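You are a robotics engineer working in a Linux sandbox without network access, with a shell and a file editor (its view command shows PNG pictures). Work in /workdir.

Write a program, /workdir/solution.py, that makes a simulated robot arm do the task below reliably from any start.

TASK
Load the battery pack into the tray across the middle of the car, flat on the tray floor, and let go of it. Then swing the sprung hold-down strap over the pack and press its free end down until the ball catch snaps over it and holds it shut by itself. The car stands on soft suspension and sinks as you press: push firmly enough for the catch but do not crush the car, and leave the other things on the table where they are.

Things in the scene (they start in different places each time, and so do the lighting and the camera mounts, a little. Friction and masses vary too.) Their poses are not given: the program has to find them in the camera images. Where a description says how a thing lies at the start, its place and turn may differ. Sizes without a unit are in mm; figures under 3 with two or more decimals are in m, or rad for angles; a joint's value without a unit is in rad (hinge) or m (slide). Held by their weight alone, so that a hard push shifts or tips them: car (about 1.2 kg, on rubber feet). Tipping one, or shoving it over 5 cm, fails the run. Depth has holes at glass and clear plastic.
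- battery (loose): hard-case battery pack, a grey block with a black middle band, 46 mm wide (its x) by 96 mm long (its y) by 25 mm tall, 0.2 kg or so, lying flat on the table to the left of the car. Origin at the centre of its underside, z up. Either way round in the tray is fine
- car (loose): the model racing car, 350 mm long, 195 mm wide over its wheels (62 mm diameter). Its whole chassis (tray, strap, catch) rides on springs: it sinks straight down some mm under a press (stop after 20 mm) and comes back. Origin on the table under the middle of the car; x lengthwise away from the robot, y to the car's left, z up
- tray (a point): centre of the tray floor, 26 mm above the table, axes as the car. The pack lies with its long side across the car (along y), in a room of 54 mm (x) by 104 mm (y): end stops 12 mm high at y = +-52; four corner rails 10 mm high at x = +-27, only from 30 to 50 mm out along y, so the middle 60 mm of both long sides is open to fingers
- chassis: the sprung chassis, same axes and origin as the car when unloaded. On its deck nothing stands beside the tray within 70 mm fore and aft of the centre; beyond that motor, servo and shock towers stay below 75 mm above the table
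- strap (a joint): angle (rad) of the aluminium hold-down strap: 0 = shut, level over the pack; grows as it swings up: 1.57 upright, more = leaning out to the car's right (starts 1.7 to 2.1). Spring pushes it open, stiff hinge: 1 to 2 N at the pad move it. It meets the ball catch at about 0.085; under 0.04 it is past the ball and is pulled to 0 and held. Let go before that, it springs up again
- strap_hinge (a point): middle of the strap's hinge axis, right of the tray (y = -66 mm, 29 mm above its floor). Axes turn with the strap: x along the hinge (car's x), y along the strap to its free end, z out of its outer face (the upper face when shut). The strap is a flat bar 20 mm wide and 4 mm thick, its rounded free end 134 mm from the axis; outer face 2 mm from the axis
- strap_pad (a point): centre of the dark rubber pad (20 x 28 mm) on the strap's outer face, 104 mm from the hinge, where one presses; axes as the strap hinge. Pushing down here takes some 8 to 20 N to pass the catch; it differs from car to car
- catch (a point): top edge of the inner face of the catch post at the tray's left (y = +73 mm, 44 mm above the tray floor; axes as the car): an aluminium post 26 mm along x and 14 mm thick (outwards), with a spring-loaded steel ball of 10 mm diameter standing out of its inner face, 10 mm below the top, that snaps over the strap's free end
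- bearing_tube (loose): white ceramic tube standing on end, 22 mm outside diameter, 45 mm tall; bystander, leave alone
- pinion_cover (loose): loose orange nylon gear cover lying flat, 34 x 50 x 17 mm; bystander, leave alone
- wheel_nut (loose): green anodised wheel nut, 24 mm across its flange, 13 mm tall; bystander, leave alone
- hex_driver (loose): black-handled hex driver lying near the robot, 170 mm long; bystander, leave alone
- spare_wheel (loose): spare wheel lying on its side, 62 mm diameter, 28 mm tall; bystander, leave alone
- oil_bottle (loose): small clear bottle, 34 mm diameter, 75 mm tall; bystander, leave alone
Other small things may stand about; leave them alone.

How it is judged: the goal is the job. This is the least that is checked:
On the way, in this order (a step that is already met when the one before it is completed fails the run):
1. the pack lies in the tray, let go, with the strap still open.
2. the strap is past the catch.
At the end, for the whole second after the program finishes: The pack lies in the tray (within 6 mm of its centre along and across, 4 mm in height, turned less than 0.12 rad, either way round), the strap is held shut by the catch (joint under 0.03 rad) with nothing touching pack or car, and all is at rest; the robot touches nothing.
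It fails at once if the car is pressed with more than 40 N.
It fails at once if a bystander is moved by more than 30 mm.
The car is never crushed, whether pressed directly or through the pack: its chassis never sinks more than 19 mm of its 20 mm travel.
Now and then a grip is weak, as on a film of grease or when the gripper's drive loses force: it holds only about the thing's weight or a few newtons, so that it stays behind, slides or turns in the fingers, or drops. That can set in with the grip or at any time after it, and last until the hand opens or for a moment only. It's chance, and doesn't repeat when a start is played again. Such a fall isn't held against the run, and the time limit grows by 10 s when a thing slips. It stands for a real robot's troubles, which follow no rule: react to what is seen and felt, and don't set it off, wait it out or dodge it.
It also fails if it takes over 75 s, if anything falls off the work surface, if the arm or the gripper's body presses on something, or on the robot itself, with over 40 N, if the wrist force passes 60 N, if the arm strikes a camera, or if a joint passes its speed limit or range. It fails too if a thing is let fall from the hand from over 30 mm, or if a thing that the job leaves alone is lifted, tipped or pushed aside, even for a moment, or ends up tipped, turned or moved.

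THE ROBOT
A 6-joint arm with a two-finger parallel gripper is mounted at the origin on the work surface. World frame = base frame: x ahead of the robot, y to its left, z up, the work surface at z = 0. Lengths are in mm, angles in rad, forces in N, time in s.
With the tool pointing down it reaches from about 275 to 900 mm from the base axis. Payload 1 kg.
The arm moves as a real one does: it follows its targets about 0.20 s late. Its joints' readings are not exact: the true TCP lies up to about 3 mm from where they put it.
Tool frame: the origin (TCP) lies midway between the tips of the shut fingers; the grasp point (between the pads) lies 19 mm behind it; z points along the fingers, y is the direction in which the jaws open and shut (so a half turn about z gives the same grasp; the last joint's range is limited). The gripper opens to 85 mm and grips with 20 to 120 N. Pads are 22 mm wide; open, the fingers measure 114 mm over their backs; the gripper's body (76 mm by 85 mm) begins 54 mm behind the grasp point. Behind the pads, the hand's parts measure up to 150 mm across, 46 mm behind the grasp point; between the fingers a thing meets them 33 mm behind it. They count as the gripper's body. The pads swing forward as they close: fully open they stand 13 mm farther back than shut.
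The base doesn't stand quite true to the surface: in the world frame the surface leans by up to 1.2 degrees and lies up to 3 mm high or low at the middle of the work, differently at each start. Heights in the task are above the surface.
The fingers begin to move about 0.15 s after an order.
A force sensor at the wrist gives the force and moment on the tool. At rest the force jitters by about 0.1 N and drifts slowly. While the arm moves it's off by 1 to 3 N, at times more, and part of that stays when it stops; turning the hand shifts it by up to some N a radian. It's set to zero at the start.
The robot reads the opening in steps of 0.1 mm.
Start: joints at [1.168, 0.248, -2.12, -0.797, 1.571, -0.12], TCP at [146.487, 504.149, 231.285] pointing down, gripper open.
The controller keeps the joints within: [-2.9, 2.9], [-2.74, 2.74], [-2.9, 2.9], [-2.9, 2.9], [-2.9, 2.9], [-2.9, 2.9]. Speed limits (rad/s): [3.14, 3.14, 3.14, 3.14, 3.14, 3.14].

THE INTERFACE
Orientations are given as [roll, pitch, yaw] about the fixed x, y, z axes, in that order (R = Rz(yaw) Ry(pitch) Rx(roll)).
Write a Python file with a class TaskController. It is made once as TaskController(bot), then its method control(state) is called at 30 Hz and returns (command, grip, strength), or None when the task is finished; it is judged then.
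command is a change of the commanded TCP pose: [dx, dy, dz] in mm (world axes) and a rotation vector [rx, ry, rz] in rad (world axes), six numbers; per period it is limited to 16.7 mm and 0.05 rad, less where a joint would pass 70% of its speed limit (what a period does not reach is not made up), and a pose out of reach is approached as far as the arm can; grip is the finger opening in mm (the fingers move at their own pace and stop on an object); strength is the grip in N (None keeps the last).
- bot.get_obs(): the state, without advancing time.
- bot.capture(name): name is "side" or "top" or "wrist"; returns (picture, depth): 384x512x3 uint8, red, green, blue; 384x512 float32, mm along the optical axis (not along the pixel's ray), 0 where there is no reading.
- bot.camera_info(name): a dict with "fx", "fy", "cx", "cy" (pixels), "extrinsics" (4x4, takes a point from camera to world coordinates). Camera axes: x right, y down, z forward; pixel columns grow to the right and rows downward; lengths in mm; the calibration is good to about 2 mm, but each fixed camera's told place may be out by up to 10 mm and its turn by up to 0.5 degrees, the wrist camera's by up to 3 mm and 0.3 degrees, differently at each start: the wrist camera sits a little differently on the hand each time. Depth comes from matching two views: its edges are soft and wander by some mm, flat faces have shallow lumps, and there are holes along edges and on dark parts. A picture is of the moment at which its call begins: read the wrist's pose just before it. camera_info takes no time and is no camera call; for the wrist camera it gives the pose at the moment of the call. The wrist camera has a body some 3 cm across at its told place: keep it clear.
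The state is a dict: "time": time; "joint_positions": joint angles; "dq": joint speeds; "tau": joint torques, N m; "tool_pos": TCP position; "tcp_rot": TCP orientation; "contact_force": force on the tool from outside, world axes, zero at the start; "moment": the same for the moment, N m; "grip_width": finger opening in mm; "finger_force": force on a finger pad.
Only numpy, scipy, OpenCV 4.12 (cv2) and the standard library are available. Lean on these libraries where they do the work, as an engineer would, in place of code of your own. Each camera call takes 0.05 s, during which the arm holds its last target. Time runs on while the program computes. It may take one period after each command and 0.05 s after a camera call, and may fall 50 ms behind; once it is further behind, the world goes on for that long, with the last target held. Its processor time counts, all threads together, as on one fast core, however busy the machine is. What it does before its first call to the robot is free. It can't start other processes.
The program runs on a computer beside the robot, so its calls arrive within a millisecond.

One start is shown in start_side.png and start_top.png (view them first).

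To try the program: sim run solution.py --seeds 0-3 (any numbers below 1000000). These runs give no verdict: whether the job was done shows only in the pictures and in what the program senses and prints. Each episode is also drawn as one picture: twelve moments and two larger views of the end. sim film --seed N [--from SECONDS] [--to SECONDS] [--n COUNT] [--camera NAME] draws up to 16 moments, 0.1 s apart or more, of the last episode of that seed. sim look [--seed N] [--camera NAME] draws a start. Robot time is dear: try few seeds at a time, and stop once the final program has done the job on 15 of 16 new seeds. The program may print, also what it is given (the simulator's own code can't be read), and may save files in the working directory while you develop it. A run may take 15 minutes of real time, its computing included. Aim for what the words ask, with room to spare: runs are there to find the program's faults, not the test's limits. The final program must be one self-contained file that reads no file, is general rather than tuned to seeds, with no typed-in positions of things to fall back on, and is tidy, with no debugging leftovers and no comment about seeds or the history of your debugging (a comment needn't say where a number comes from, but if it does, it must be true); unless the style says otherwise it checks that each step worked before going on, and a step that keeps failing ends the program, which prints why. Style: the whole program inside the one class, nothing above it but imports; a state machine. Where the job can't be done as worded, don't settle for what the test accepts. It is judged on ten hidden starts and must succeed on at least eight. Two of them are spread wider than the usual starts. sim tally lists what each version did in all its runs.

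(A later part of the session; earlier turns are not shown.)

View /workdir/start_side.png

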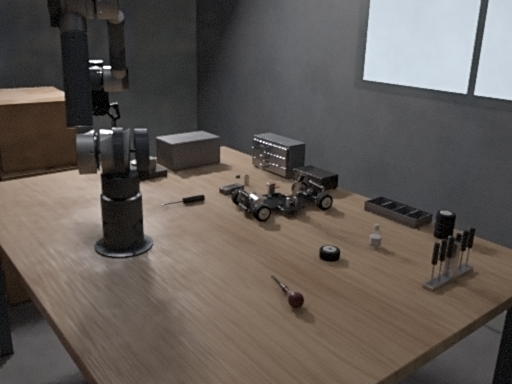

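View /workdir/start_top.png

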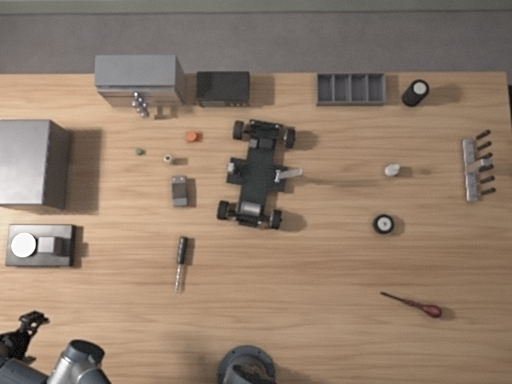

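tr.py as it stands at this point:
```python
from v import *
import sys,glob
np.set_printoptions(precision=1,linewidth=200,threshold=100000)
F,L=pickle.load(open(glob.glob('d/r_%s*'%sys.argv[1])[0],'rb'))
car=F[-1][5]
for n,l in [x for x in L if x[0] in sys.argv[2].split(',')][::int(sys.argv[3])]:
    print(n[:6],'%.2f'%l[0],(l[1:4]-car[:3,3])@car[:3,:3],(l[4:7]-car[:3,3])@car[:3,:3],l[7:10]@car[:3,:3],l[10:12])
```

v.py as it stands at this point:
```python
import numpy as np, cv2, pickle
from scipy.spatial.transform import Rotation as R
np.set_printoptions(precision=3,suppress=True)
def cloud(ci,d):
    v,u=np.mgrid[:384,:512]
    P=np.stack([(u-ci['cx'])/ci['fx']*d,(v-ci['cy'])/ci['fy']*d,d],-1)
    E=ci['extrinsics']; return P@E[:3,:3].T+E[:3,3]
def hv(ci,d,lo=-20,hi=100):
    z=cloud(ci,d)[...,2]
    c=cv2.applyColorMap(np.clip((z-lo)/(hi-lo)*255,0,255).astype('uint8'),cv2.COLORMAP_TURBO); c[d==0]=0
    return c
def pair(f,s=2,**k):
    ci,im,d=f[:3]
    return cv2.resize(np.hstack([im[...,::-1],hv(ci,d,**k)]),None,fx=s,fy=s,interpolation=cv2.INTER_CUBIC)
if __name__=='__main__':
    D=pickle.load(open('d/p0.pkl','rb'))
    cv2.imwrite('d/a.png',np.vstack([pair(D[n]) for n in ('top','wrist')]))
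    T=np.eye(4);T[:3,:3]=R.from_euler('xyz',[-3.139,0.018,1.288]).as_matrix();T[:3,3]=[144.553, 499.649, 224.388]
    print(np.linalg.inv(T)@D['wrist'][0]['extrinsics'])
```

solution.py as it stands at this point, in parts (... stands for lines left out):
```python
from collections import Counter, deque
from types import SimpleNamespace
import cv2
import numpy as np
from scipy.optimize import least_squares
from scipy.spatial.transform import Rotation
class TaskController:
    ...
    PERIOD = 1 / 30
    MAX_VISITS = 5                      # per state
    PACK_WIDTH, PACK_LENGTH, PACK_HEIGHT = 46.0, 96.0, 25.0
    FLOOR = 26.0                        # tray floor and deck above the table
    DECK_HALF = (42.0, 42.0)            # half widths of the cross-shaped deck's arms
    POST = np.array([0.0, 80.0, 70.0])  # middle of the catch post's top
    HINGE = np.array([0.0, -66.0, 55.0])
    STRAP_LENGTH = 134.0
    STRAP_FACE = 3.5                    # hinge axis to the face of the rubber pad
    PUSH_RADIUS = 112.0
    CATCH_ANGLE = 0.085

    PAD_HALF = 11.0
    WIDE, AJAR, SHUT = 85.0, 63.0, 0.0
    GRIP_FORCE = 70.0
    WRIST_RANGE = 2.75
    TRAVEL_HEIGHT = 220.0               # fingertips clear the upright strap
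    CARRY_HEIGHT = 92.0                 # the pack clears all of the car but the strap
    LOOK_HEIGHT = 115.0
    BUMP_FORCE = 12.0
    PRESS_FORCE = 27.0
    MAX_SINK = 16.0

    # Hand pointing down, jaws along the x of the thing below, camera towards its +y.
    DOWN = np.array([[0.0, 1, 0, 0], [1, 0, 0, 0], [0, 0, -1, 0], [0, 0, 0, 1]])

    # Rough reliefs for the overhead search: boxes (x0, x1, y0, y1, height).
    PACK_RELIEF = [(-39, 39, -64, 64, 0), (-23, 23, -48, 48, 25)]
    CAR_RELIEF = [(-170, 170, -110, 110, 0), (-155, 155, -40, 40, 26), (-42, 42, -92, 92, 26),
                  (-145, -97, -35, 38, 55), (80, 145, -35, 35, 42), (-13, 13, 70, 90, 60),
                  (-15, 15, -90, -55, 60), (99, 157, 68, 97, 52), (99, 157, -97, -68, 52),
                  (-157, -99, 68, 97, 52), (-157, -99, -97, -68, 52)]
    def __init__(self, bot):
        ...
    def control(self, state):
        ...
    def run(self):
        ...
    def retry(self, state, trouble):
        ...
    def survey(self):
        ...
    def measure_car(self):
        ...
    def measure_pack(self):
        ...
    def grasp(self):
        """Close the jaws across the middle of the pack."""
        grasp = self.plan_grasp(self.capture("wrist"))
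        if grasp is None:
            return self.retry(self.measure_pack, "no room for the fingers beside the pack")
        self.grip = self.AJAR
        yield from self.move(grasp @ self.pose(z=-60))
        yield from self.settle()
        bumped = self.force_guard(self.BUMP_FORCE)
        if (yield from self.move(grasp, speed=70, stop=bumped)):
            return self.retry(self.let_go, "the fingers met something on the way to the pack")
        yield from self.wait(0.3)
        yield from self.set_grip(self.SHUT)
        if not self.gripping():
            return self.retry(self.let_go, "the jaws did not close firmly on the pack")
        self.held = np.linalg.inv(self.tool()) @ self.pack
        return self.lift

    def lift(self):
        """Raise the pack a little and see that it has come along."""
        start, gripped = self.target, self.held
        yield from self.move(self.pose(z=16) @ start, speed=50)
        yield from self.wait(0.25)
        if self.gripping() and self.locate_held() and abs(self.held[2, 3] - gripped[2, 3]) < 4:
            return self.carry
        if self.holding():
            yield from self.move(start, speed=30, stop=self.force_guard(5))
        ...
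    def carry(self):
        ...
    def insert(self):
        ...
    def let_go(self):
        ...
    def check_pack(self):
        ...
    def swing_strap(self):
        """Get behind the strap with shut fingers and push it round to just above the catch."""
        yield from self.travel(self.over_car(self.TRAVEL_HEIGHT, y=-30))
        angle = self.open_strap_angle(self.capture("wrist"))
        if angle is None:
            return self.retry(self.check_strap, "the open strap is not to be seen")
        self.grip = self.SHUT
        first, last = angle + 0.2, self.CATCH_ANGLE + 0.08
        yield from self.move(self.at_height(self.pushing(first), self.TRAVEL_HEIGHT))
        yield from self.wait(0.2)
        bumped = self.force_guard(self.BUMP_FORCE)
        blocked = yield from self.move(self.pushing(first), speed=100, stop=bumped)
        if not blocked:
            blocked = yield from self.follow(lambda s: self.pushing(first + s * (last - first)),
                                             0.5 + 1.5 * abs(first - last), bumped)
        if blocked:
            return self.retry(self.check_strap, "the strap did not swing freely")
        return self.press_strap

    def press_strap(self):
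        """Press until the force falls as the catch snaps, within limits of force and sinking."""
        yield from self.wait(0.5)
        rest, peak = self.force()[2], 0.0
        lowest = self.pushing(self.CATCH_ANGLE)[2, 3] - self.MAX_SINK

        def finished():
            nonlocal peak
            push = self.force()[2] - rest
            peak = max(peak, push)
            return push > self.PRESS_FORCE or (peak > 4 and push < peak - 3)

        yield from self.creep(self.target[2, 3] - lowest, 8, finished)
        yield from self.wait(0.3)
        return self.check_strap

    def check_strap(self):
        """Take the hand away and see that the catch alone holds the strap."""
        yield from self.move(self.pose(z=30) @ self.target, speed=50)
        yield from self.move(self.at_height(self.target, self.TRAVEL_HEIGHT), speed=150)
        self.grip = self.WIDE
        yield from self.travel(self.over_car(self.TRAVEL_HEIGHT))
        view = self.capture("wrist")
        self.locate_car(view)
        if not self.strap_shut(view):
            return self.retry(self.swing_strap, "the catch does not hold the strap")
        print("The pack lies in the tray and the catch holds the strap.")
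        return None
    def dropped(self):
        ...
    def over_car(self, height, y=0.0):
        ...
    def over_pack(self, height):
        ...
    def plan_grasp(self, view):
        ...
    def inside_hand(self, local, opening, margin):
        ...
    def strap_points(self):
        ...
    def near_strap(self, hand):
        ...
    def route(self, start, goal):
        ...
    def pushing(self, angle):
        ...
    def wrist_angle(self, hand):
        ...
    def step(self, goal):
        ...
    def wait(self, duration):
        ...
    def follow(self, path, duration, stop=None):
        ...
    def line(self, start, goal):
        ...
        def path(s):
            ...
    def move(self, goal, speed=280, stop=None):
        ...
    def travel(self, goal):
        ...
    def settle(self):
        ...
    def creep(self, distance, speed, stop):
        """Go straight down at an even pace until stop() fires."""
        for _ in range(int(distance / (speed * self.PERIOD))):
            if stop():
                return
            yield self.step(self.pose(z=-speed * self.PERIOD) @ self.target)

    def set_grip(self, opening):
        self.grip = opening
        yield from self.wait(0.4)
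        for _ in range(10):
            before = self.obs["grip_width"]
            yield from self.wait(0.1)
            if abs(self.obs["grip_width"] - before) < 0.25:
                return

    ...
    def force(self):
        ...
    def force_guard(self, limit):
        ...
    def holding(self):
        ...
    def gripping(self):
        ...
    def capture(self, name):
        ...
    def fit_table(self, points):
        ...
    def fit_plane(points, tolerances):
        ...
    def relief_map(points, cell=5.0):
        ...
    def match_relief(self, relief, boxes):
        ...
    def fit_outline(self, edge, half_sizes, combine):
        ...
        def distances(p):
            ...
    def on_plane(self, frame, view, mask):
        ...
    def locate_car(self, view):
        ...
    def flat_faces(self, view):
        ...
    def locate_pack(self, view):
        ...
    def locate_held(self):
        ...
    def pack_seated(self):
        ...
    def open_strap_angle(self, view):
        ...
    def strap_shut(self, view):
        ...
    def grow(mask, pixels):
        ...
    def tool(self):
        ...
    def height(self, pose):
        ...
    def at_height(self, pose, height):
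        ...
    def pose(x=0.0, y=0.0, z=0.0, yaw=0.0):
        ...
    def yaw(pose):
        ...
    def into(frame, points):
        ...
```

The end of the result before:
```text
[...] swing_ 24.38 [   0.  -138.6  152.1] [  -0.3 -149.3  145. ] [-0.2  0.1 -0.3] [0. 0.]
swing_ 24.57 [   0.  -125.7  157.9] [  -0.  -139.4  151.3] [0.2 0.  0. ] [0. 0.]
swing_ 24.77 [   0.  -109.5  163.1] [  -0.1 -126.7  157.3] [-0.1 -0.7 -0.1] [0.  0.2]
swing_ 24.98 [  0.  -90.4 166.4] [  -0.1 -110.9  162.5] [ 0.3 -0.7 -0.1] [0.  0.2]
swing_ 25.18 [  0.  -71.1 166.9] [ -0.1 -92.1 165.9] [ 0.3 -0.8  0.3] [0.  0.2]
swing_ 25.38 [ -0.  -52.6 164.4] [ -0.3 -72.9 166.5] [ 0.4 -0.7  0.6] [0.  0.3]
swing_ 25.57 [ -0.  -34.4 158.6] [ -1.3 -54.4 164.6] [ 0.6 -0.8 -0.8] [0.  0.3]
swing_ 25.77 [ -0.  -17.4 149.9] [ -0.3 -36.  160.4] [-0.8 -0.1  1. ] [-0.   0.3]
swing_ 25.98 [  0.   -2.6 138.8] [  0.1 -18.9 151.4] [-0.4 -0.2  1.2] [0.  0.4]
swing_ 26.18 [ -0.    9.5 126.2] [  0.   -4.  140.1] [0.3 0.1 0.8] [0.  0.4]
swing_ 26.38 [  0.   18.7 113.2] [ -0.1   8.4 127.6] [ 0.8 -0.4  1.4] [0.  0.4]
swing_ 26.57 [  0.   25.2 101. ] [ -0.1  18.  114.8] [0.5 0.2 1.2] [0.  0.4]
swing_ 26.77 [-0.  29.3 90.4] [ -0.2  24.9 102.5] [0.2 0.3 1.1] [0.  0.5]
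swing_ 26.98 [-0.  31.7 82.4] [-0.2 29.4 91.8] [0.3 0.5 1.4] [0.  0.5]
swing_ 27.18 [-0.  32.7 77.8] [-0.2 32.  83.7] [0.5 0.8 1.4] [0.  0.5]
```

```bash
cd /workdir; python3 tr.py '' check_strap 1 | head -20; python3 - <<'E'
s=open('solution.py').read()
a=s.index("        yield from self.wait(0.5)\n        rest, peak"); b=s.index("        return self.check_strap\n")
s=s[:a]+'''        yield from self.wait(0.3)
        rest, peak = self.force()[2], 0.0
        unloaded = self.obs["tool_pos"][2]

        def finished():
            nonlocal peak, unloaded
            push, z = self.force()[2] - rest, self.obs["tool_pos"][2]
            peak = max(peak, push)
            if peak < 2:
                unloaded = z
            snapped = peak > 5 and push < peak - 3
            return snapped or push > self.PRESS_FORCE or unloaded - z > self.MAX_SINK

        yield from self.creep(38, 8, finished)
        yield from self.wait(0.3)
'''+s[b:]
s=s.replace("PRESS_FORCE = 27.0","PRESS_FORCE = 26.0").replace("MAX_SINK = 16.0","MAX_SINK = 13.5                     # travel of the press after the catch is felt")
s=s.replace("self.CATCH_ANGLE + 0.08","self.CATCH_ANGLE + 0.04")
a=s.index('        """Go straight down at'); b=s.index("    def set_grip")
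s=s[:a]+'''        """Go down at an even pace, yielding to sideways force, until stop() fires."""
        rest = self.force()
        for _ in range(int(distance / (speed * self.PERIOD))):
            if stop():
                return
            sideways = np.clip(0.7 * (self.force() - rest)[:2], -5, 5)
            yield self.step(self.pose(*np.r_[sideways, -speed] * self.PERIOD) @ self.target)

'''+s[b:]
open('solution.py','w').write(s)
E
cat solution.py wrap.txt > dev.py; sim run dev.py --seeds 0-2;  python3 tr.py 357.47 press_strap 2
```

```text
check_ 31.24 [ 0.1 32.7 52.3] [ 0.6 33.6 54.3] [-6.7  1.9 10.4] [-0.   4.6]
check_ 31.27 [ 0.1 32.7 53. ] [ 0.3 33.7 53.4] [-2.5  2.7  3.7] [-0.   1.7]
check_ 31.31 [ 0.1 32.7 54.1] [ 0.  33.1 52.4] [-1.7  1.   7.4] [0.  5.6]
check_ 31.34 [ 0.1 32.7 55.5] [ 0.2 33.  52.7] [-1.3  1.8  1.6] [-0.  1.]
check_ 31.38 [ 0.1 32.7 57.2] [ 0.3 33.  52.9] [-2.2  0.8  5.3] [-0.   2.8]
check_ 31.41 [ 0.1 32.7 59.1] [ 0.3 33.  52.8] [-1.7  0.6  5.2] [-0.   2.5]
check_ 31.44 [ 0.1 32.8 61.3] [ 0.2 32.9 52.7] [-1.4  1.   4.6] [-0.   2.3]
check_ 31.48 [ 0.1 32.8 63.5] [ 0.2 33.  52.7] [-1.3  1.2  4.6] [-0.   2.3]
check_ 31.51 [ 0.1 32.8 65.9] [ 0. 33. 53.] [0.4 0.8 2.7] [-0.   1.5]
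check_ 31.54 [ 0.1 32.8 68.2] [-0.2 32.9 53.8] [1.4 0.9 1.3] [0.  0.5]
check_ 31.57 [ 0.  32.8 70.6] [-0.9 32.4 54.6] [-0.  -0.5 -0. ] [0. 0.]
check_ 31.61 [ 0.  32.9 72.8] [-1.6 32.4 55.7] [-0.3 -0.  -0.5] [0. 0.]
check_ 31.64 [ 0.  32.9 75. ] [-1.8 32.6 57.6] [-0.4  0.4 -0.5] [0. 0.]
check_ 31.68 [-0.  32.9 76.9] [-1.5 32.8 60.1] [ 0.   0.5 -0.3] [0. 0.]
check_ 31.71 [-0.  32.9 78.6] [-1.  32.7 62.9] [-0.2  0.3 -0. ] [0. 0.]
check_ 31.74 [-0.  32.9 80. ] [-0.8 32.6 65.6] [0.  0.4 0.5] [0. 0.]
check_ 31.77 [-0.  32.9 81.1] [-0.8 32.6 67.9] [0.3 0.2 0.2] [0. 0.]
check_ 31.81 [-0.  32.9 81.8] [-0.9 32.8 70.2] [0.2 0.3 0.3] [0. 0.]
check_ 31.84 [-0. 33. 82.] [-0.9 32.9 72.2] [-0.   0.5  0. ] [0. 0.]
check_ 31.88 [-0.  33.  82.6] [-0.9 32.8 74.2] [-0.1  0.3  0.2] [0. 0.]
seed 0: ran (35.81 s, 0.49 s of it while the program computed)
  peaks (forces smoothed over 0.04 s; joint_speed as a share of its limit): {'wrist_N': 24.96, 'joint_speed': 0.32}
  printed:
     coarse [ 625.003 -173.361   -0.349] 14.3
     coarse [540.01  351.593  -0.698] 6.2
     pack in car True [-256.823  467.669   25.147   -0.003   -0.005    2.782]
     held True [ 1.161 -2.412 20.864 -0.021  0.001 -0.   ] w 44.4 f 75.0 h 38.9
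     held True [ 1.273 -2.429 20.885 -0.019  0.003 -0.   ] w 44.4 f 75.0 h 113.4
     held True [ 1.147 -2.203 20.853 -0.029  0.003 -0.   ] w 44.4 f 76.0 h 48.1
     pack in car True [ 0.639  2.075 50.705 -0.001 -0.004  3.141]
    The pack lies in the tray and the catch holds the strap.
    key 357.47 survey@0.0 measure_car@0.1 measure_pack@6.1 grasp@9.2 lift@12.0 carry@12.6 insert@15.4 check_pack@19.0 swing_strap@20.2 press_strap@27.4 check_strap@31.9
    press peak 23.2 q6 1.85
seed 1: ran (33.68 s, 0.5 s of it while the program computed)
  peaks (forces smoothed over 0.04 s; joint_speed as a share of its limit): {'wrist_N': 26.5, 'joint_speed': 0.4}
  printed:
     coarse [ 643.004 -125.877    0.349] 15.5
     coarse [498.047 194.108   0.611] 6.2
     pack in car True [-37.904 348.642  25.963   0.004  -0.004   0.261]
     held True [-2.042 -1.273 21.565 -0.01   0.005 -0.   ] w 44.6 f 75.5 h 40.5
     held True [-2.09  -1.335 21.552 -0.011  0.002 -0.   ] w 44.6 f 75.5 h 113.4
     held True [-2.013 -0.95  21.544 -0.015  0.004 -0.   ] w 44.6 f 76.5 h 49.0
     pack in car True [ 1.592  0.048 50.875  0.002 -0.002  0.006]
    The pack lies in the tray and the catch holds the strap.
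    key 355.55 survey@0.0 measure_car@0.1 measure_pack@6.0 grasp@8.1 lift@10.9 carry@11.5 insert@13.7 check_pack@17.2 swing_strap@18.4 press_strap@25.4 check_strap@29.7
    press peak 25.2 q6 2.36
seed 2: ran (33.53 s, 0.48 s of it while the program computed)
  peaks (forces smoothed over 0.04 s; joint_speed as a share of its limit): {'wrist_N': 16.58, 'joint_speed': 0.42}
  printed:
     coarse [609.938 -50.929  -0.262] 14.9
     coarse [639.916 304.027  -1.483] 5.9
     pack in car True [-70.392 348.976  25.539   0.005  -0.005   1.96 ]
     held True [ 0.339 -2.454 21.262 -0.008 -0.006  0.   ] w 44.5 f 75.6 h 39.3
     held True [ 0.49  -2.635 21.225 -0.004 -0.004  0.   ] w 44.5 f 75.6 h 113.0
     held True [ 0.5   -2.258 21.299 -0.01  -0.006  0.   ] w 44.5 f 76.8 h 48.0
     pack in car True [ 2.213  1.489 50.57   0.001  0.002  3.139]
    The pack lies in the tray and the catch holds the strap.
    key 345.04 survey@0.0 measure_car@0.1 measure_pack@5.8 grasp@8.4 lift@11.4 carry@12.0 insert@14.8 check_pack@18.4 swing_strap@19.7 press_strap@26.3 check_strap@29.6
    press peak 14.4 q6 1.72
seed 0 drawn, picture: /workdir/pics/film_16_0.png
seed 1 drawn, picture: /workdir/pics/film_16_1.png
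seed 2 drawn, picture: /workdir/pics/film_16_2.png
3 run
press_ 27.39 [ 0.  33.7 72.4] [-0.3 33.8 74.9] [0.5 1.  1. ] [0.  0.5]
press_ 27.46 [ 0.  33.7 72.4] [-0.3 34.  73.8] [0.5 1.1 1.3] [0.  0.5]
press_ 27.52 [ 0.  33.7 72.4] [-0.3 34.1 73.2] [0.5 1.2 1.3] [0.  0.5]
press_ 27.59 [ 0.  33.7 72.4] [-0.3 34.1 72.9] [0.3 1.2 1.4] [0.  0.5]
press_ 27.66 [ 0.  33.7 72.4] [-0.3 34.2 72.8] [0.3 1.2 1.3] [0.  0.5]
press_ 27.73 [ 0.  33.7 71.9] [-0.3 34.2 72.6] [0.2 1.1 1.3] [0.  0.5]
press_ 27.79 [ 0.  33.7 71.4] [-0.3 34.2 72.5] [0.2 1.2 1.3] [0.  0.5]
press_ 27.86 [-0.  33.7 70.8] [-0.3 34.2 72.3] [0.2 1.  1.4] [0.  0.5]
press_ 27.93 [-0.  33.7 70.3] [-0.3 34.2 72. ] [0.3 1.  1.3] [0.  0.5]
press_ 27.99 [-0.  33.7 69.8] [-0.3 34.2 71.5] [0.2 1.1 1.3] [0.  0.5]
press_ 28.06 [-0.  33.7 69.2] [-0.3 34.2 71. ] [0.4 1.2 1.5] [0.  0.5]
press_ 28.12 [-0.  33.7 68.7] [-0.3 34.2 70.4] [0.2 1.2 1.3] [0.  0.5]
press_ 28.19 [-0.  33.7 68.2] [-0.4 34.2 69.9] [0.1 1.  1.4] [0.  0.5]
press_ 28.26 [-0.  33.6 67.6] [-0.3 34.1 69.4] [-0.1  1.1  1.1] [0.  0.5]
press_ 28.32 [-0.  33.6 67.1] [-0.4 34.2 68.9] [0.2 1.2 1.4] [0.  0.5]
press_ 28.39 [-0.  33.6 66.6] [-0.4 34.1 68.3] [0.2 1.1 1.3] [0.  0.5]
press_ 28.46 [-0.  33.6 66. ] [-0.3 34.1 67.8] [0.1 1.1 1.2] [0.  0.5]
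press_ 28.52 [-0.  33.6 65.5] [-0.4 34.1 67.3] [0.2 1.  1.2] [0.  0.5]
press_ 28.59 [-0.  33.6 65. ] [-0.4 34.1 66.7] [0.2 1.1 1.1] [0.  0.5]
press_ 28.66 [-0.  33.6 64.4] [-0.4 34.2 66.2] [0.4 1.2 1.4] [0.  0.5]
press_ 28.73 [-0.  33.6 63.9] [-0.4 34.2 65.6] [0.2 1.3 1.4] [0.  0.5]
press_ 28.79 [-0.  33.6 63.4] [-0.4 34.1 65.1] [0.2 1.2 1.3] [0.  0.5]
press_ 28.86 [-0.1 33.6 62.8] [-0.4 34.1 64.6] [0.1 1.4 1.4] [0.  0.5]
press_ 28.93 [-0.1 33.6 62.3] [-0.4 34.1 64.1] [0.2 1.2 1.3] [0.  0.5]
press_ 28.99 [-0.1 33.6 61.8] [-0.4 34.1 63.5] [0.3 1.2 1.4] [0.  0.5]
press_ 29.06 [-0.1 33.6 61.2] [-0.3 34.2 63.1] [-0.3  1.4  2.1] [-0.   0.9]
press_ 29.12 [-0.1 33.6 60.7] [-0.3 34.2 62.7] [-0.6  1.4  2.8] [-0.   1.3]
press_ 29.19 [-0.1 33.7 60.2] [-0.2 34.2 62.3] [-1.2  1.1  3.5] [-0.   1.6]
press_ 29.26 [-0.2 33.6 59.6] [-0.2 34.2 61.9] [-1.8  1.3  4.3] [-0.  2.]
press_ 29.32 [-0.3 33.6 59.1] [-0.1 34.3 61.5] [-2.   1.3  5.3] [-0.   2.5]
press_ 29.39 [-0.4 33.7 58.6] [-0.1 34.2 61. ] [-2.8  1.4  5.9] [-0.   2.9]
press_ 29.46 [-0.6 33.7 58. ] [-0.  34.2 60.6] [-2.9  1.5  6.6] [-0.   3.2]
press_ 29.52 [-0.7 33.7 57.5] [ 0.  34.3 60.3] [-3.2  1.6  6.9] [-0.   3.4]
press_ 29.59 [-0.9 33.7 57. ] [ 0.  34.3 59.9] [-3.6  1.4  7.7] [-0.   3.8]
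press_ 29.66 [-1.1 33.7 56.4] [ 0.1 34.3 59.7] [-3.6  1.4  8.2] [-0.   4.1]
press_ 29.73 [-1.2 33.7 55.9] [ 0.1 34.3 59.3] [-4.   1.5  9. ] [-0.   4.4]
press_ 29.79 [-1.4 33.7 55.4] [ 0.1 34.2 59. ] [-4.4  1.5  9.6] [-0.   4.8]
press_ 29.86 [-1.6 33.7 54.8] [ 0.1 34.3 58.7] [-4.4  1.6 10.3] [-0.   5.1]
press_ 29.93 [-1.9 33.7 54.3] [ 0.1 34.3 58.4] [-4.5  1.4 10.8] [-0.   5.4]
press_ 29.99 [-2.1 33.7 53.8] [ 0.1 34.3 58.2] [-4.8  1.3 11.5] [-0.   5.7]
press_ 30.06 [-2.3 33.7 53.2] [ 0.1 34.3 57.9] [-4.8  1.  12.3] [-0.  6.]
press_ 30.12 [-2.6 33.7 52.7] [ 0.1 34.3 57.6] [-5.1  1.  12.9] [-0.   6.3]
press_ 30.19 [-2.8 33.7 52.2] [ 0.1 34.3 57.3] [-5.1  0.9 13.5] [-0.   6.6]
press_ 30.26 [-3.1 33.7 51.6] [ 0.2 34.3 57.1] [-5.2  1.2 13.9] [-0.   6.9]
press_ 30.32 [-3.3 33.7 51.1] [ 0.2 34.3 56.8] [-5.3  0.9 14.5] [-0.   7.2]
press_ 30.39 [-3.6 33.7 50.5] [ 0.1 34.3 56.5] [-5.2  1.  15. ] [-0.   7.5]
press_ 30.46 [-3.8 33.7 50. ] [ 0.2 34.3 56.3] [-5.3  0.9 15.7] [-0.   7.8]
press_ 30.52 [-4.1 33.6 49.5] [ 0.2 34.3 56.1] [-5.3  0.9 16.3] [-0.  8.]
press_ 30.59 [-4.3 33.6 48.9] [ 0.2 34.4 55.8] [-5.2  1.  16.8] [-0.   8.3]
press_ 30.66 [-4.6 33.6 48.4] [ 0.2 34.4 55.6] [-5.3  0.9 17.4] [-0.   8.6]
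press_ 30.73 [-4.8 33.6 47.9] [ 0.2 34.3 55.3] [-5.5  1.  17.9] [-0.   8.9]
press_ 30.79 [-5.1 33.6 47.3] [ 0.2 34.3 55. ] [-5.5  1.1 18.6] [-0.   9.1]
press_ 30.86 [-5.4 33.5 46.8] [ 0.2 34.4 54.8] [-5.6  1.  19.1] [-0.   9.4]
press_ 30.93 [-5.6 33.5 46.3] [ 0.2 34.4 54.5] [-5.5  0.9 19.7] [-0.   9.7]
press_ 30.99 [-5.9 33.5 45.7] [ 0.1 34.3 54.3] [-5.5  1.  20.3] [-0. 10.]
press_ 31.06 [-6.2 33.5 45.2] [ 0.2 34.4 54.1] [-5.5  0.9 20.7] [-0.  10.2]
press_ 31.12 [-6.4 33.5 44.7] [ 0.2 34.3 53.8] [-5.5  0.9 21.3] [-0.  10.5]
press_ 31.19 [-6.7 33.4 44.1] [ 0.2 34.4 53.6] [-5.5  1.  21.8] [-0.  10.8]
press_ 31.26 [-6.9 33.4 43.6] [ 0.1 34.4 53.3] [-5.6  1.1 22.3] [-0.  11.1]
press_ 31.32 [-7.2 33.4 43.1] [ 0.1 34.4 53. ] [-5.5  1.  22.9] [-0.  11.3]
press_ 31.39 [-7.5 33.4 42.5] [ 0.2 34.3 52.8] [-5.6  1.  23.5] [-0.  11.6]
press_ 31.46 [-7.7 33.4 42. ] [ 0.2 34.3 52.6] [-5.7  1.  24.1] [-0.  11.9]
press_ 31.52 [-8.  33.4 41.5] [ 0.1 34.3 52.3] [-5.5  1.  24.5] [-0.  12.2]
press_ 31.59 [-8.1 33.4 41.2] [-0.2 34.5 51.5] [ 0.8  1.6 13.9] [0.  5.8]
press_ 31.66 [-8.1 33.4 41.2] [-1.7 34.2 48.5] [3.5 2.  6.9] [-0.   5.3]
press_ 31.73 [-8.1 33.4 41.2] [-1.6 34.2 48.6] [ 1.7  1.6 13.7] [-0.   6.9]
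press_ 31.79 [-8.1 33.4 41.2] [-1.5 34.2 48.4] [ 2.   2.  13.8] [-0.   6.9]
press_ 31.86 [-8.1 33.4 41.2] [-1.5 34.2 48.4] [ 1.9  1.7 14. ] [-0.   6.9]
```

```bash
cd /workdir; python3 tr.py 355.55 press_strap 3 | tail -32;  python3 tr.py 345.04 press_strap 2 | tail -28; python3 -c "
from v import *
F,L=pickle.load(open('d/r_355.55.pkl','rb'))
print([f[4] for f in F])
cv2.imwrite('d/a.png',np.vstack([pair(F[6],lo=0,hi=150),pair(F[-1],lo=0,hi=80)]))"
```

View /workdir/d/a.png

```text
press_ 26.53 [ 0.  33.9 65.8] [ 0.  33.6 67.4] [1.  1.1 1. ] [0.  0.5]
press_ 26.63 [ 0.  33.9 65. ] [ 0.1 33.6 66.7] [0.9 1.5 1.8] [0.  0.8]
press_ 26.73 [-0.1 34.  64.2] [ 0.1 33.7 66.1] [0.1 1.9 2.9] [-0.   1.3]
press_ 26.83 [-0.2 34.2 63.4] [ 0.2 33.7 65.4] [-0.5  2.5  4. ] [-0.   1.9]
press_ 26.93 [-0.3 34.3 62.6] [ 0.3 33.7 64.9] [-1.   2.9  5.3] [-0.   2.4]
press_ 27.03 [-0.5 34.5 61.8] [ 0.3 33.7 64.3] [-1.4  3.4  6.4] [-0.  3.]
press_ 27.13 [-0.7 34.7 61. ] [ 0.3 33.7 63.8] [-1.9  3.1  7.4] [-0.   3.5]
press_ 27.23 [-1.  34.9 60.2] [ 0.4 33.7 63.3] [-2.2  3.3  8.4] [-0.  4.]
press_ 27.33 [-1.2 35.1 59.3] [ 0.4 33.7 62.8] [-2.5  3.4  9.3] [-0.   4.5]
press_ 27.43 [-1.5 35.3 58.5] [ 0.5 33.7 62.4] [-2.   3.2  9.4] [-0.   4.6]
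press_ 27.53 [-1.7 35.5 57.7] [ 0.5 33.7 62. ] [-2.   3.3 10.2] [-0.  5.]
press_ 27.63 [-2.  35.7 56.9] [ 0.5 33.7 61.6] [-2.2  3.3 11.1] [-0.   5.4]
press_ 27.73 [-2.2 35.9 56.1] [ 0.6 33.7 61.2] [-2.5  3.3 11.9] [-0.   5.9]
press_ 27.83 [-2.5 36.1 55.3] [ 0.5 33.8 60.8] [-2.5  3.5 13. ] [-0.   6.3]
press_ 27.93 [-2.8 36.3 54.5] [ 0.6 33.8 60.4] [-2.6  3.5 13.9] [-0.   6.7]
press_ 28.03 [-3.1 36.6 53.7] [ 0.6 33.7 60. ] [-2.7  3.6 14.7] [-0.   7.2]
press_ 28.13 [-3.4 36.8 52.9] [ 0.6 33.8 59.6] [-2.8  3.6 15.7] [-0.   7.6]
press_ 28.23 [-3.7 37.  52.1] [ 0.6 33.7 59.2] [-3.   3.6 16.4] [-0.   8.1]
press_ 28.33 [-4.  37.2 51.3] [ 0.6 33.8 58.8] [-3.   3.4 17.3] [-0.   8.5]
press_ 28.43 [-4.3 37.4 50.5] [ 0.6 33.8 58.4] [-3.3  3.5 18. ] [-0.   8.9]
press_ 28.53 [-4.6 37.7 49.7] [ 0.6 33.8 58. ] [-3.3  3.6 19.2] [-0.   9.3]
press_ 28.63 [-4.9 37.9 48.9] [ 0.6 33.8 57.7] [-3.5  3.6 19.9] [-0.   9.8]
press_ 28.73 [-5.2 38.1 48.1] [ 0.6 33.8 57.2] [-3.5  3.7 20.7] [-0.  10.2]
press_ 28.83 [-5.6 38.3 47.3] [ 0.6 33.8 56.9] [-3.4  3.7 21.5] [-0.  10.6]
press_ 28.93 [-5.9 38.6 46.5] [ 0.6 33.8 56.5] [-3.5  3.7 22.4] [-0. 11.]
press_ 29.03 [-6.2 38.8 45.7] [ 0.6 33.8 56.1] [-3.4  3.6 23.4] [-0.  11.4]
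press_ 29.13 [-6.6 39.  44.9] [ 0.6 33.8 55.8] [-3.5  3.7 24.1] [-0.  11.9]
press_ 29.23 [-6.9 39.3 44.1] [ 0.6 33.8 55.4] [-3.6  3.7 24.8] [-0.  12.3]
press_ 29.33 [-7.2 39.5 43.3] [ 0.6 33.9 55. ] [-3.7  3.6 25.7] [-0.  12.7]
press_ 29.43 [-7.4 39.6 42.7] [ 0.3 34.  54.1] [ 1.4  0.9 15.8] [-0.   6.7]
press_ 29.53 [-7.4 39.6 42.7] [-1.2 34.6 51.2] [ 2.2 -0.2 15.3] [-0.   8.3]
press_ 29.63 [-7.4 39.6 42.7] [-1.1 34.6 50.8] [ 2.9 -0.  15.4] [-0.   7.6]
press_ 27.75 [-0.1 33.7 62.8] [ 0.4 33.4 64.8] [-0.6  1.1  2.4] [-0.   1.1]
press_ 27.82 [-0.1 33.7 62.3] [ 0.5 33.4 64.4] [-0.9  0.9  2.9] [-0.   1.4]
press_ 27.88 [-0.2 33.6 61.8] [ 0.5 33.4 63.9] [-1.6  0.8  4. ] [-0.   1.9]
press_ 27.95 [-0.3 33.6 61.2] [ 0.5 33.5 63.5] [-1.8  0.8  4.4] [-0.   2.1]
press_ 28.02 [-0.4 33.6 60.7] [ 0.6 33.5 63. ] [-2.2  0.6  5.5] [-0.   2.7]
press_ 28.08 [-0.5 33.6 60.2] [ 0.6 33.5 62.6] [-2.8  0.4  6.4] [-0.   3.1]
press_ 28.15 [-0.6 33.6 59.6] [ 0.7 33.5 62.2] [-3.5  0.2  7.1] [-0.   3.5]
press_ 28.22 [-0.8 33.5 59.1] [ 0.7 33.5 61.9] [-4. -0.  8.] [-0.   3.9]
press_ 28.28 [-1.  33.5 58.6] [ 0.7 33.5 61.5] [-4.9 -0.1  8.7] [-0.   4.3]
press_ 28.35 [-1.2 33.4 58. ] [ 0.8 33.5 61.1] [-5.6 -0.2  9.6] [-0.   4.7]
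press_ 28.42 [-1.5 33.4 57.5] [ 1.  33.5 60.8] [-5.3 -0.1  9.7] [-0.   4.7]
press_ 28.48 [-1.7 33.3 57. ] [ 1.1 33.5 60.5] [-5.6  0.1  9.7] [-0.   4.7]
press_ 28.55 [-2.  33.3 56.4] [ 1.1 33.6 60.1] [-6.2 -0.2 10.3] [-0.  5.]
press_ 28.62 [-2.3 33.2 55.9] [ 1.2 33.6 59.9] [-6.  -0.2 10.6] [-0.   5.3]
press_ 28.68 [-2.6 33.1 55.4] [ 1.2 33.6 59.6] [-5.9 -0.2 11.2] [-0.   5.5]
press_ 28.75 [-2.9 33.1 54.9] [ 1.2 33.6 59.3] [-6.  -0.1 11.8] [-0.   5.8]
press_ 28.82 [-3.1 33.  54.3] [ 1.2 33.6 59.1] [-6.  -0.1 12.4] [-0.   6.1]
press_ 28.88 [-3.4 32.9 53.8] [ 1.2 33.6 58.8] [-6.1 -0.1 12.9] [-0.   6.4]
press_ 28.95 [-3.7 32.9 53.3] [ 1.2 33.6 58.6] [-6.  -0.2 13.5] [-0.   6.6]
press_ 29.02 [-4.  32.8 52.7] [ 1.2 33.6 58.3] [-6.  -0.1 14. ] [-0.   6.9]
press_ 29.08 [-4.3 32.8 52.2] [ 1.2 33.5 58.1] [-5.8 -0.3 14.6] [-0.   7.2]
press_ 29.15 [-4.6 32.7 51.7] [ 1.1 33.6 57.8] [-5.8 -0.1 15.2] [-0.   7.5]
press_ 29.22 [-4.8 32.6 51.1] [ 1.1 33.6 57.6] [-5.7 -0.3 15.8] [-0.   7.7]
press_ 29.28 [-5.1 32.6 50.6] [ 0.8 33.7 56.9] [-3.5  0.6 11.1] [-0.  5.]
press_ 29.35 [-5.1 32.6 50.6] [-0.4 33.4 54.6] [0.2 1.  8.7] [-0.   6.5]
press_ 29.42 [-5.1 32.6 50.6] [-0.2 33.4 54.6] [-0.1  1.2  7.2] [-0.   3.8]
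press_ 29.48 [-5.1 32.6 50.6] [-0.2 33.4 54.3] [0.4 1.4 6.7] [-0.   3.3]
press_ 29.55 [-5.1 32.6 50.6] [-0.2 33.3 54.2] [0.4 1.2 7. ] [-0.   3.4]
['survey', 'measure_car', 'measure_car', 'measure_pack', 'grasp', 'lift', 'insert', 'insert', 'check_pack', 'swing_strap', 'check_strap']
```

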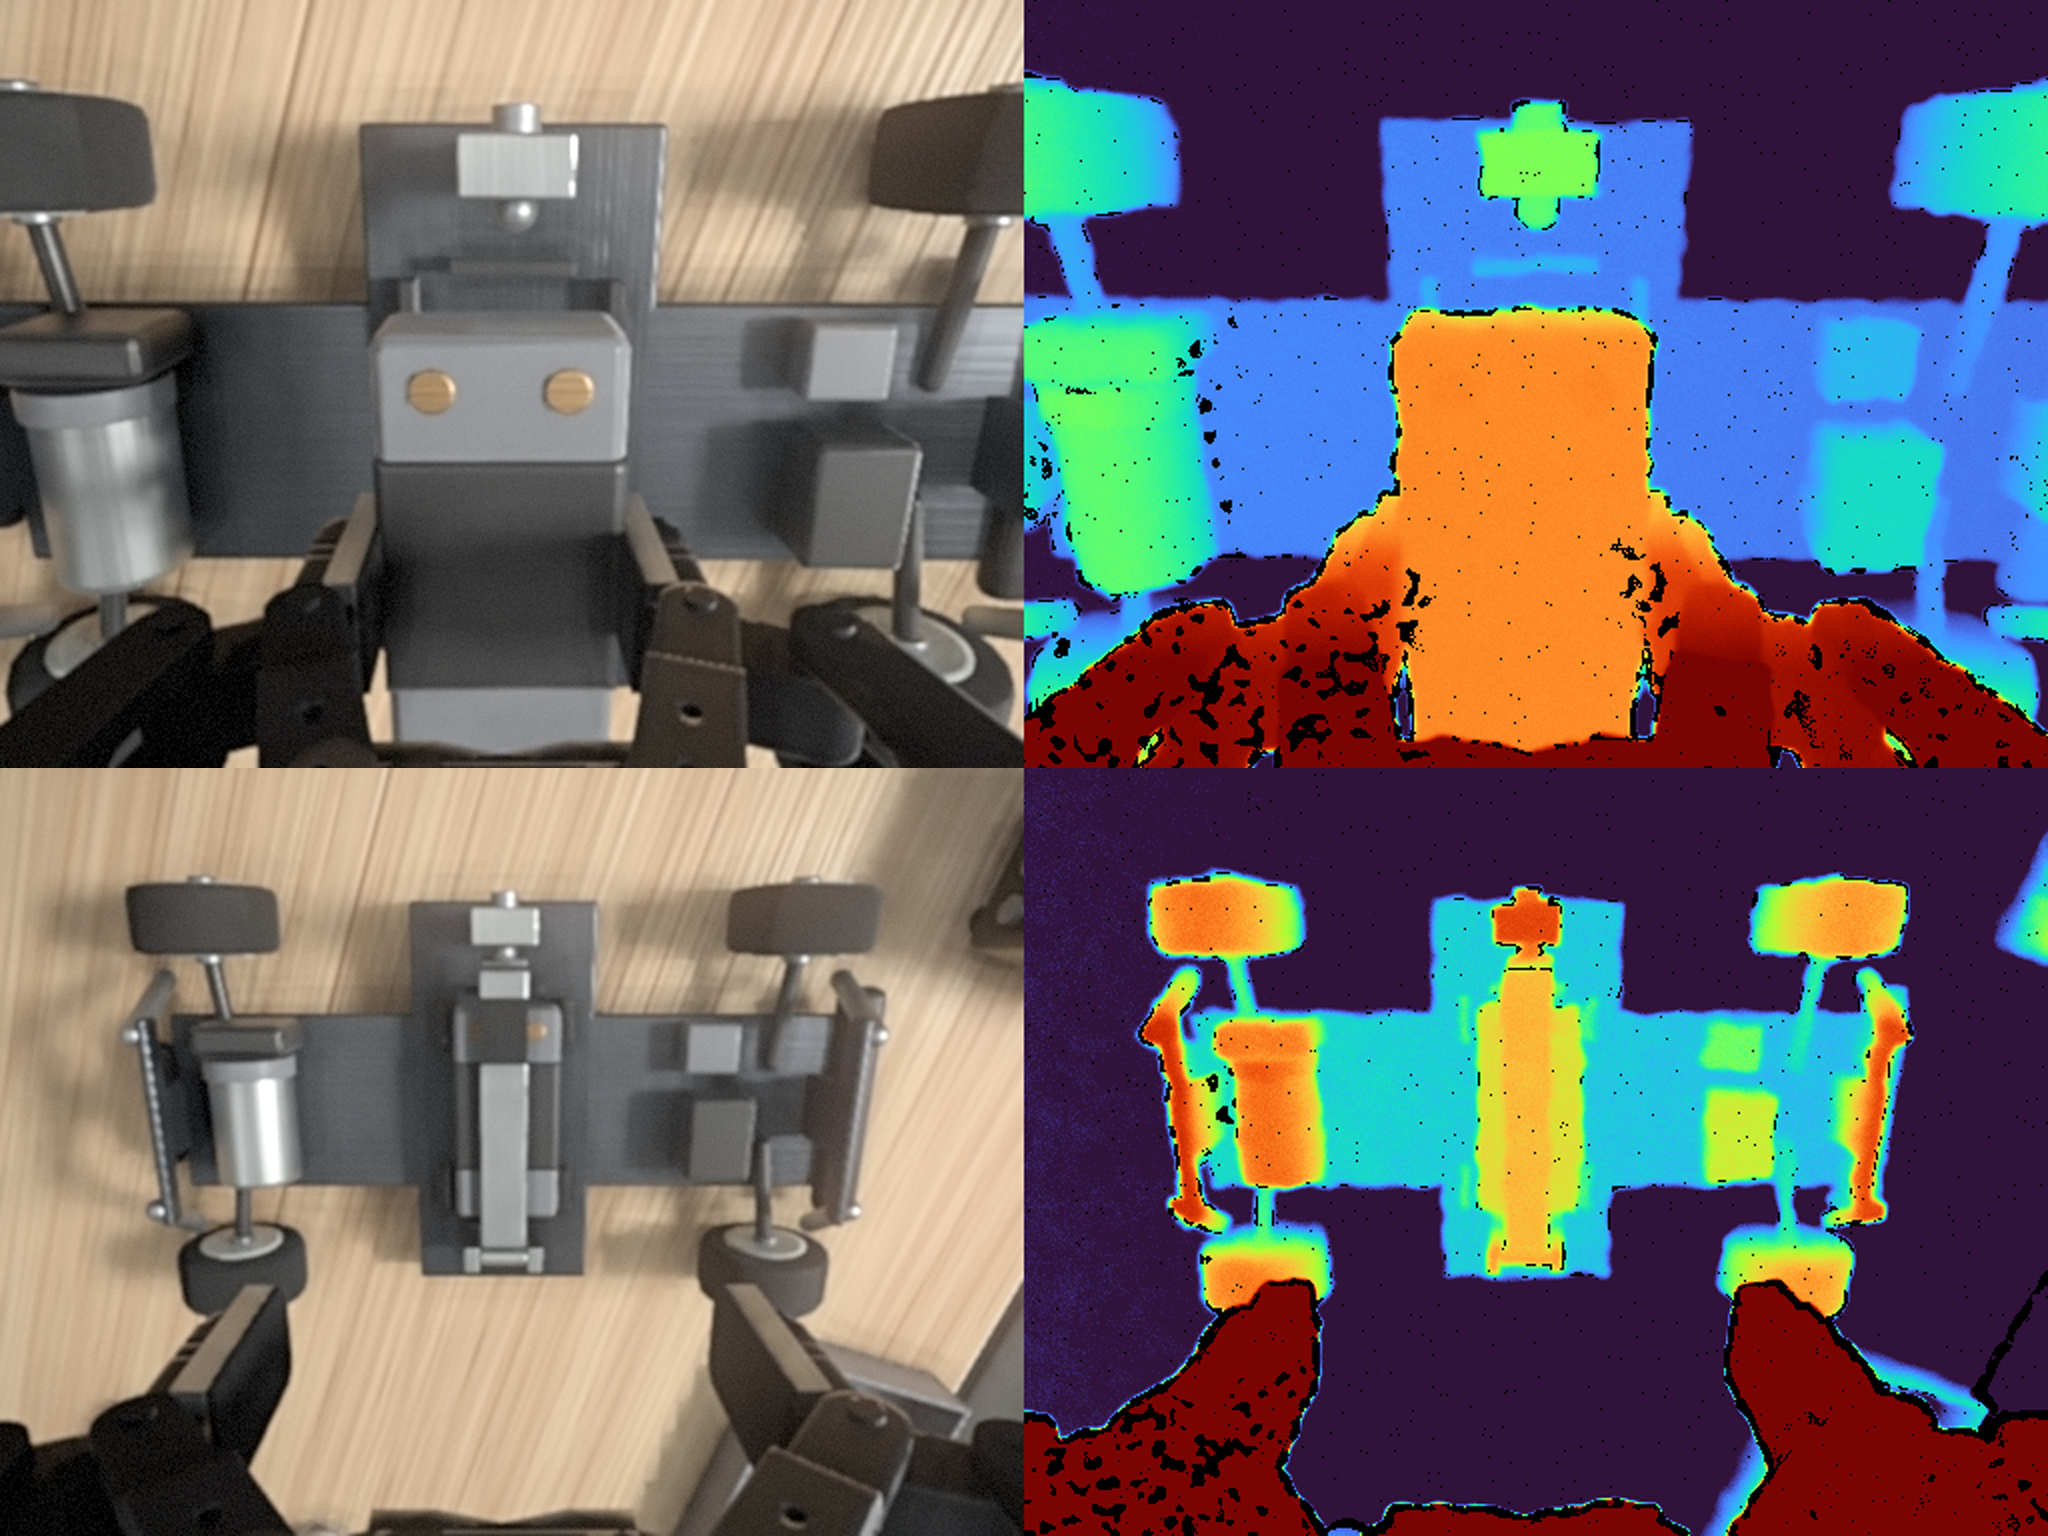

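```bash
cd /workdir; python3 - <<'E'
s=open('solution.py').read()
s=s.replace("""        yield from self.creep(38, 8, finished)
""","""        yield from self.creep(30, 24, lambda: finished() or peak > self.PRESS_FORCE / 2)
        yield from self.creep(20, 8, finished)
""")
s=s.replace("PRESS_FORCE = 26.0","PRESS_FORCE = 28.0").replace("PUSH_RADIUS = 112.0","PUSH_RADIUS = 115.0")
s=s.replace("np.clip(0.7 * (self.force() - rest)[:2], -5, 5)","speed * np.clip(0.09 * (self.force() - rest)[:2], -0.6, 0.6)")
open('solution.py','w').write(s)
E
cat solution.py wrap.txt > dev.py; sim run dev.py --seeds 0-1 | grep -v 'held\|coarse';  python3 tr.py 357.47 press_strap 2;python3 tr.py 355.55 press_strap 2
```

```text
seed 0: ran (33.53 s, 0.45 s of it while the program computed)
  peaks (forces smoothed over 0.04 s; joint_speed as a share of its limit): {'wrist_N': 23.57, 'joint_speed': 0.32}
  printed:
     pack in car True [-256.958  468.264   25.059   -0.003   -0.002    2.783]
     pack in car True [ 0.94   1.332 50.635 -0.001 -0.003  3.135]
    The pack lies in the tray and the catch holds the strap.
    key 357.47 survey@0.0 measure_car@0.1 measure_pack@6.1 grasp@9.2 lift@12.0 carry@12.6 insert@15.4 check_pack@18.9 swing_strap@20.2 press_strap@27.3 check_strap@29.4
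    press peak 21.3 q6 1.85
seed 1: ran (31.47 s, 0.46 s of it while the program computed)
  peaks (forces smoothed over 0.04 s; joint_speed as a share of its limit): {'wrist_N': 27.54, 'joint_speed': 0.4}
  printed:
     pack in car True [-37.943 348.638  25.949   0.002  -0.004   0.264]
     pack in car True [ 1.324  0.105 50.827  0.002  0.001  0.008]
    The pack lies in the tray and the catch holds the strap.
    key 355.55 survey@0.0 measure_car@0.1 measure_pack@6.0 grasp@8.0 lift@10.9 carry@11.5 insert@13.7 check_pack@17.2 swing_strap@18.4 press_strap@25.4 check_strap@27.6
    press peak 24.5 q6 2.36
seed 0 drawn, picture: /workdir/pics/film_18_0.png
seed 1 drawn, picture: /workdir/pics/film_18_1.png
2 run
press_ 27.32 [-0.  36.7 72.8] [-0.3 36.8 75.3] [0.7 1.2 0.9] [0.  0.5]
press_ 27.38 [-0.  36.7 72.8] [-0.3 37.  74.3] [0.5 0.9 1. ] [0.  0.5]
press_ 27.45 [-0.  36.7 72.8] [-0.3 37.1 73.6] [0.6 1.  1.3] [0.  0.5]
press_ 27.52 [-0.  36.7 72.8] [-0.3 37.1 73.3] [0.5 1.2 1.3] [0.  0.5]
press_ 27.58 [-0.  36.7 72.8] [-0.3 37.2 73.2] [0.5 1.1 1.3] [0.  0.5]
press_ 27.65 [ 0.  36.6 71.2] [-0.3 37.2 73.1] [0.4 1.  1.3] [0.  0.5]
press_ 27.72 [ 0.  36.6 69.6] [-0.3 37.2 72.9] [0.1 1.1 1.3] [0.  0.5]
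press_ 27.78 [-0.  36.6 68. ] [-0.2 37.2 72.3] [-0.   1.3  1.5] [0.  0.5]
press_ 27.85 [-0.1 36.6 66.4] [-0.3 37.1 71.2] [-0.   0.9  1.3] [0.  0.5]
press_ 27.92 [-0.1 36.6 64.8] [-0.3 37.2 69.9] [0.5 1.  1.2] [0.  0.5]
press_ 27.98 [-0.1 36.5 63.2] [-0.4 37.2 68.3] [0.2 1.  1.2] [0.  0.5]
press_ 28.05 [-0.1 36.5 61.6] [-0.4 37.1 66.8] [0.2 1.  1.5] [0.  0.5]
press_ 28.12 [-0.1 36.5 60. ] [-0.4 37.1 65.2] [0.2 1.1 1.3] [0.  0.5]
press_ 28.18 [-0.1 36.4 58.4] [-0.4 37.1 63.7] [0.1 0.9 1.2] [0.  0.7]
press_ 28.25 [-0.2 36.4 56.8] [-0.3 37.1 62.4] [-1.7  0.9  3.8] [-0.   1.9]
press_ 28.32 [-0.6 36.4 55.2] [-0.1 37.2 61.3] [-3.5  1.2  6.6] [-0.   3.2]
press_ 28.38 [-1.2 36.4 53.6] [ 0.1 37.2 60.1] [-4.2  1.1  8.6] [-0.   4.2]
press_ 28.45 [-1.9 36.3 52. ] [ 0.3 37.2 59.1] [-5.8  0.9 10.7] [-0.   5.3]
press_ 28.52 [-2.8 36.3 50.4] [ 0.3 37.2 58. ] [-6.6  0.6 12.6] [-0.   6.3]
press_ 28.58 [-3.8 36.2 48.8] [ 0.3 37.2 57.1] [-6.8  1.  14.3] [-0.   7.2]
press_ 28.65 [-4.3 36.2 47.7] [ 0.4 37.2 56.4] [-7.   1.  16.3] [-0.  8.]
press_ 28.72 [-4.3 36.2 47.2] [ 0.4 37.2 55.6] [-7.1  1.2 17.8] [-0.   8.8]
press_ 28.78 [-4.3 36.2 46.7] [ 0.3 37.2 54.9] [-7.2  1.  19.2] [-0.   9.5]
press_ 28.85 [-4.3 36.1 46.1] [ 0.4 37.2 54.4] [-7.5  1.  20.1] [-0. 10.]
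press_ 28.92 [-4.3 36.1 45.6] [ 0.4 37.2 54. ] [-8.   0.9 21.1] [-0.  10.5]
press_ 28.98 [-4.4 36.1 45.1] [ 0.4 37.2 53.5] [-8.4  1.1 22.1] [-0. 11.]
press_ 29.05 [-4.4 36.1 44.5] [ 0.4 37.4 52.8] [-4.6  1.5 16.2] [-0.   7.2]
press_ 29.12 [-4.4 36.1 44.5] [-0.7 37.2 49.8] [-0.2  1.9 15.5] [-0.  7.]
press_ 29.18 [-4.4 36.1 44.5] [-0.7 37.2 49.8] [-1.4  1.3 11.7] [-0.   5.6]
press_ 29.25 [-4.4 36.1 44.5] [-0.7 37.1 49.3] [-1.3  1.8 11.6] [-0.   5.8]
press_ 29.32 [-4.4 36.1 44.5] [-0.7 37.2 49.3] [-1.5  1.4 12.1] [-0.  6.]
press_ 25.39 [-0.  36.7 72.8] [ 0.2 35.8 75.5] [1.5 0.7 1. ] [0.  0.5]
press_ 25.46 [-0.  36.7 72.8] [ 0.2 36.  74.4] [1.7 0.4 0.9] [0.  0.5]
press_ 25.52 [-0.  36.7 72.8] [ 0.1 36.1 73.7] [1.7 0.4 0.8] [0.  0.5]
press_ 25.59 [-0.  36.7 72.8] [ 0.2 36.2 73.4] [1.6 0.5 1. ] [0.  0.5]
press_ 25.66 [-0.  36.7 72.8] [ 0.2 36.2 73.3] [1.6 0.4 1. ] [0.  0.5]
press_ 25.73 [ 0.  36.7 71.2] [ 0.2 36.2 73.1] [1.8 0.4 1.1] [0.  0.5]
press_ 25.79 [ 0.  36.7 69.6] [ 0.2 36.2 73. ] [1.5 0.5 1.1] [0.  0.5]
press_ 25.86 [ 0.  36.7 68. ] [ 0.3 36.3 72.4] [1.5 0.8 1.3] [0.  0.5]
press_ 25.93 [ 0.  36.7 66.4] [ 0.2 36.5 71.2] [1.8 1.  1.3] [0.  0.5]
press_ 25.99 [ 0.1 36.8 64.8] [ 0.2 36.6 69.8] [1.3 1.  1.4] [0.  0.5]
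press_ 26.06 [ 0.  36.9 63.2] [ 0.1 36.6 68.2] [1.7 0.6 1.2] [0.  0.5]
press_ 26.12 [ 0.  37.  61.6] [ 0.1 36.7 66.7] [0.8 1.8 2.8] [0.  1.5]
press_ 26.19 [-0.1 37.2 60. ] [ 0.3 36.7 65.6] [-0.9  2.7  4.8] [-0.   2.3]
press_ 26.26 [-0.5 37.5 58.4] [ 0.4 36.7 64.4] [-2.1  3.5  7.1] [-0.   3.5]
press_ 26.32 [-1.1 38.  56.8] [ 0.6 36.7 63.3] [-2.5  3.8  8.5] [-0.   4.1]
press_ 26.39 [-1.7 38.5 55.2] [ 0.7 36.7 62.3] [-3.9  4.5 10.9] [-0.   5.3]
press_ 26.46 [-2.5 39.1 53.6] [ 0.8 36.8 61.3] [-4.3  4.9 12.9] [-0.   6.3]
press_ 26.52 [-3.2 39.7 52. ] [ 0.8 36.8 60.5] [-4.8  4.7 14.6] [-0.   7.1]
press_ 26.59 [-3.6 40.  50.9] [ 0.9 36.8 59.7] [-4.8  5.  16. ] [-0.   7.9]
press_ 26.66 [-3.6 40.  50.4] [ 0.8 36.8 59. ] [-4.6  4.5 17.9] [-0.   8.7]
press_ 26.73 [-3.6 40.  49.8] [ 0.8 36.8 58.3] [-4.7  4.5 19.1] [-0.   9.4]
press_ 26.79 [-3.6 40.  49.3] [ 0.9 36.8 57.8] [-5.   4.6 20.3] [-0.   9.9]
press_ 26.86 [-3.6 40.  48.8] [ 0.9 36.9 57.4] [-5.4  4.9 21.3] [-0.  10.4]
press_ 26.93 [-3.6 40.  48.2] [ 0.9 36.8 56.9] [-5.9  5.2 22.5] [-0.  10.9]
press_ 26.99 [-3.7 40.  47.7] [ 0.9 36.8 56.5] [-6.3  5.6 23.2] [-0.  11.3]
press_ 27.06 [-3.7 40.1 47.1] [ 0.9 36.8 56.1] [-6.9  6.1 24. ] [-0.  11.7]
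press_ 27.12 [-3.8 40.1 46.6] [ 1.  36.8 55.7] [-7.6  6.1 25. ] [-0.  12.2]
press_ 27.19 [-4.  40.2 46.1] [ 1.  36.8 55.3] [-7.9  6.5 25.7] [-0.  12.6]
press_ 27.26 [-4.  40.2 45.8] [ 0.8 37.1 54.3] [-1.7  2.8 13.2] [0.  5.3]
press_ 27.32 [-4.  40.2 45.8] [-0.2 37.4 51.8] [0.2 1.5 7.4] [0.  4.8]
press_ 27.39 [-4.  40.2 45.8] [-0.  37.4 51.6] [-0.9  2.5 13.8] [0. 7.]
press_ 27.46 [-4.  40.2 45.8] [-0.  37.4 51.3] [-1.1  3.  14.3] [0.  7.2]
press_ 27.52 [-4.  40.2 45.8] [-0.  37.4 51.3] [-1.4  2.8 14.6] [0.  7.2]
```

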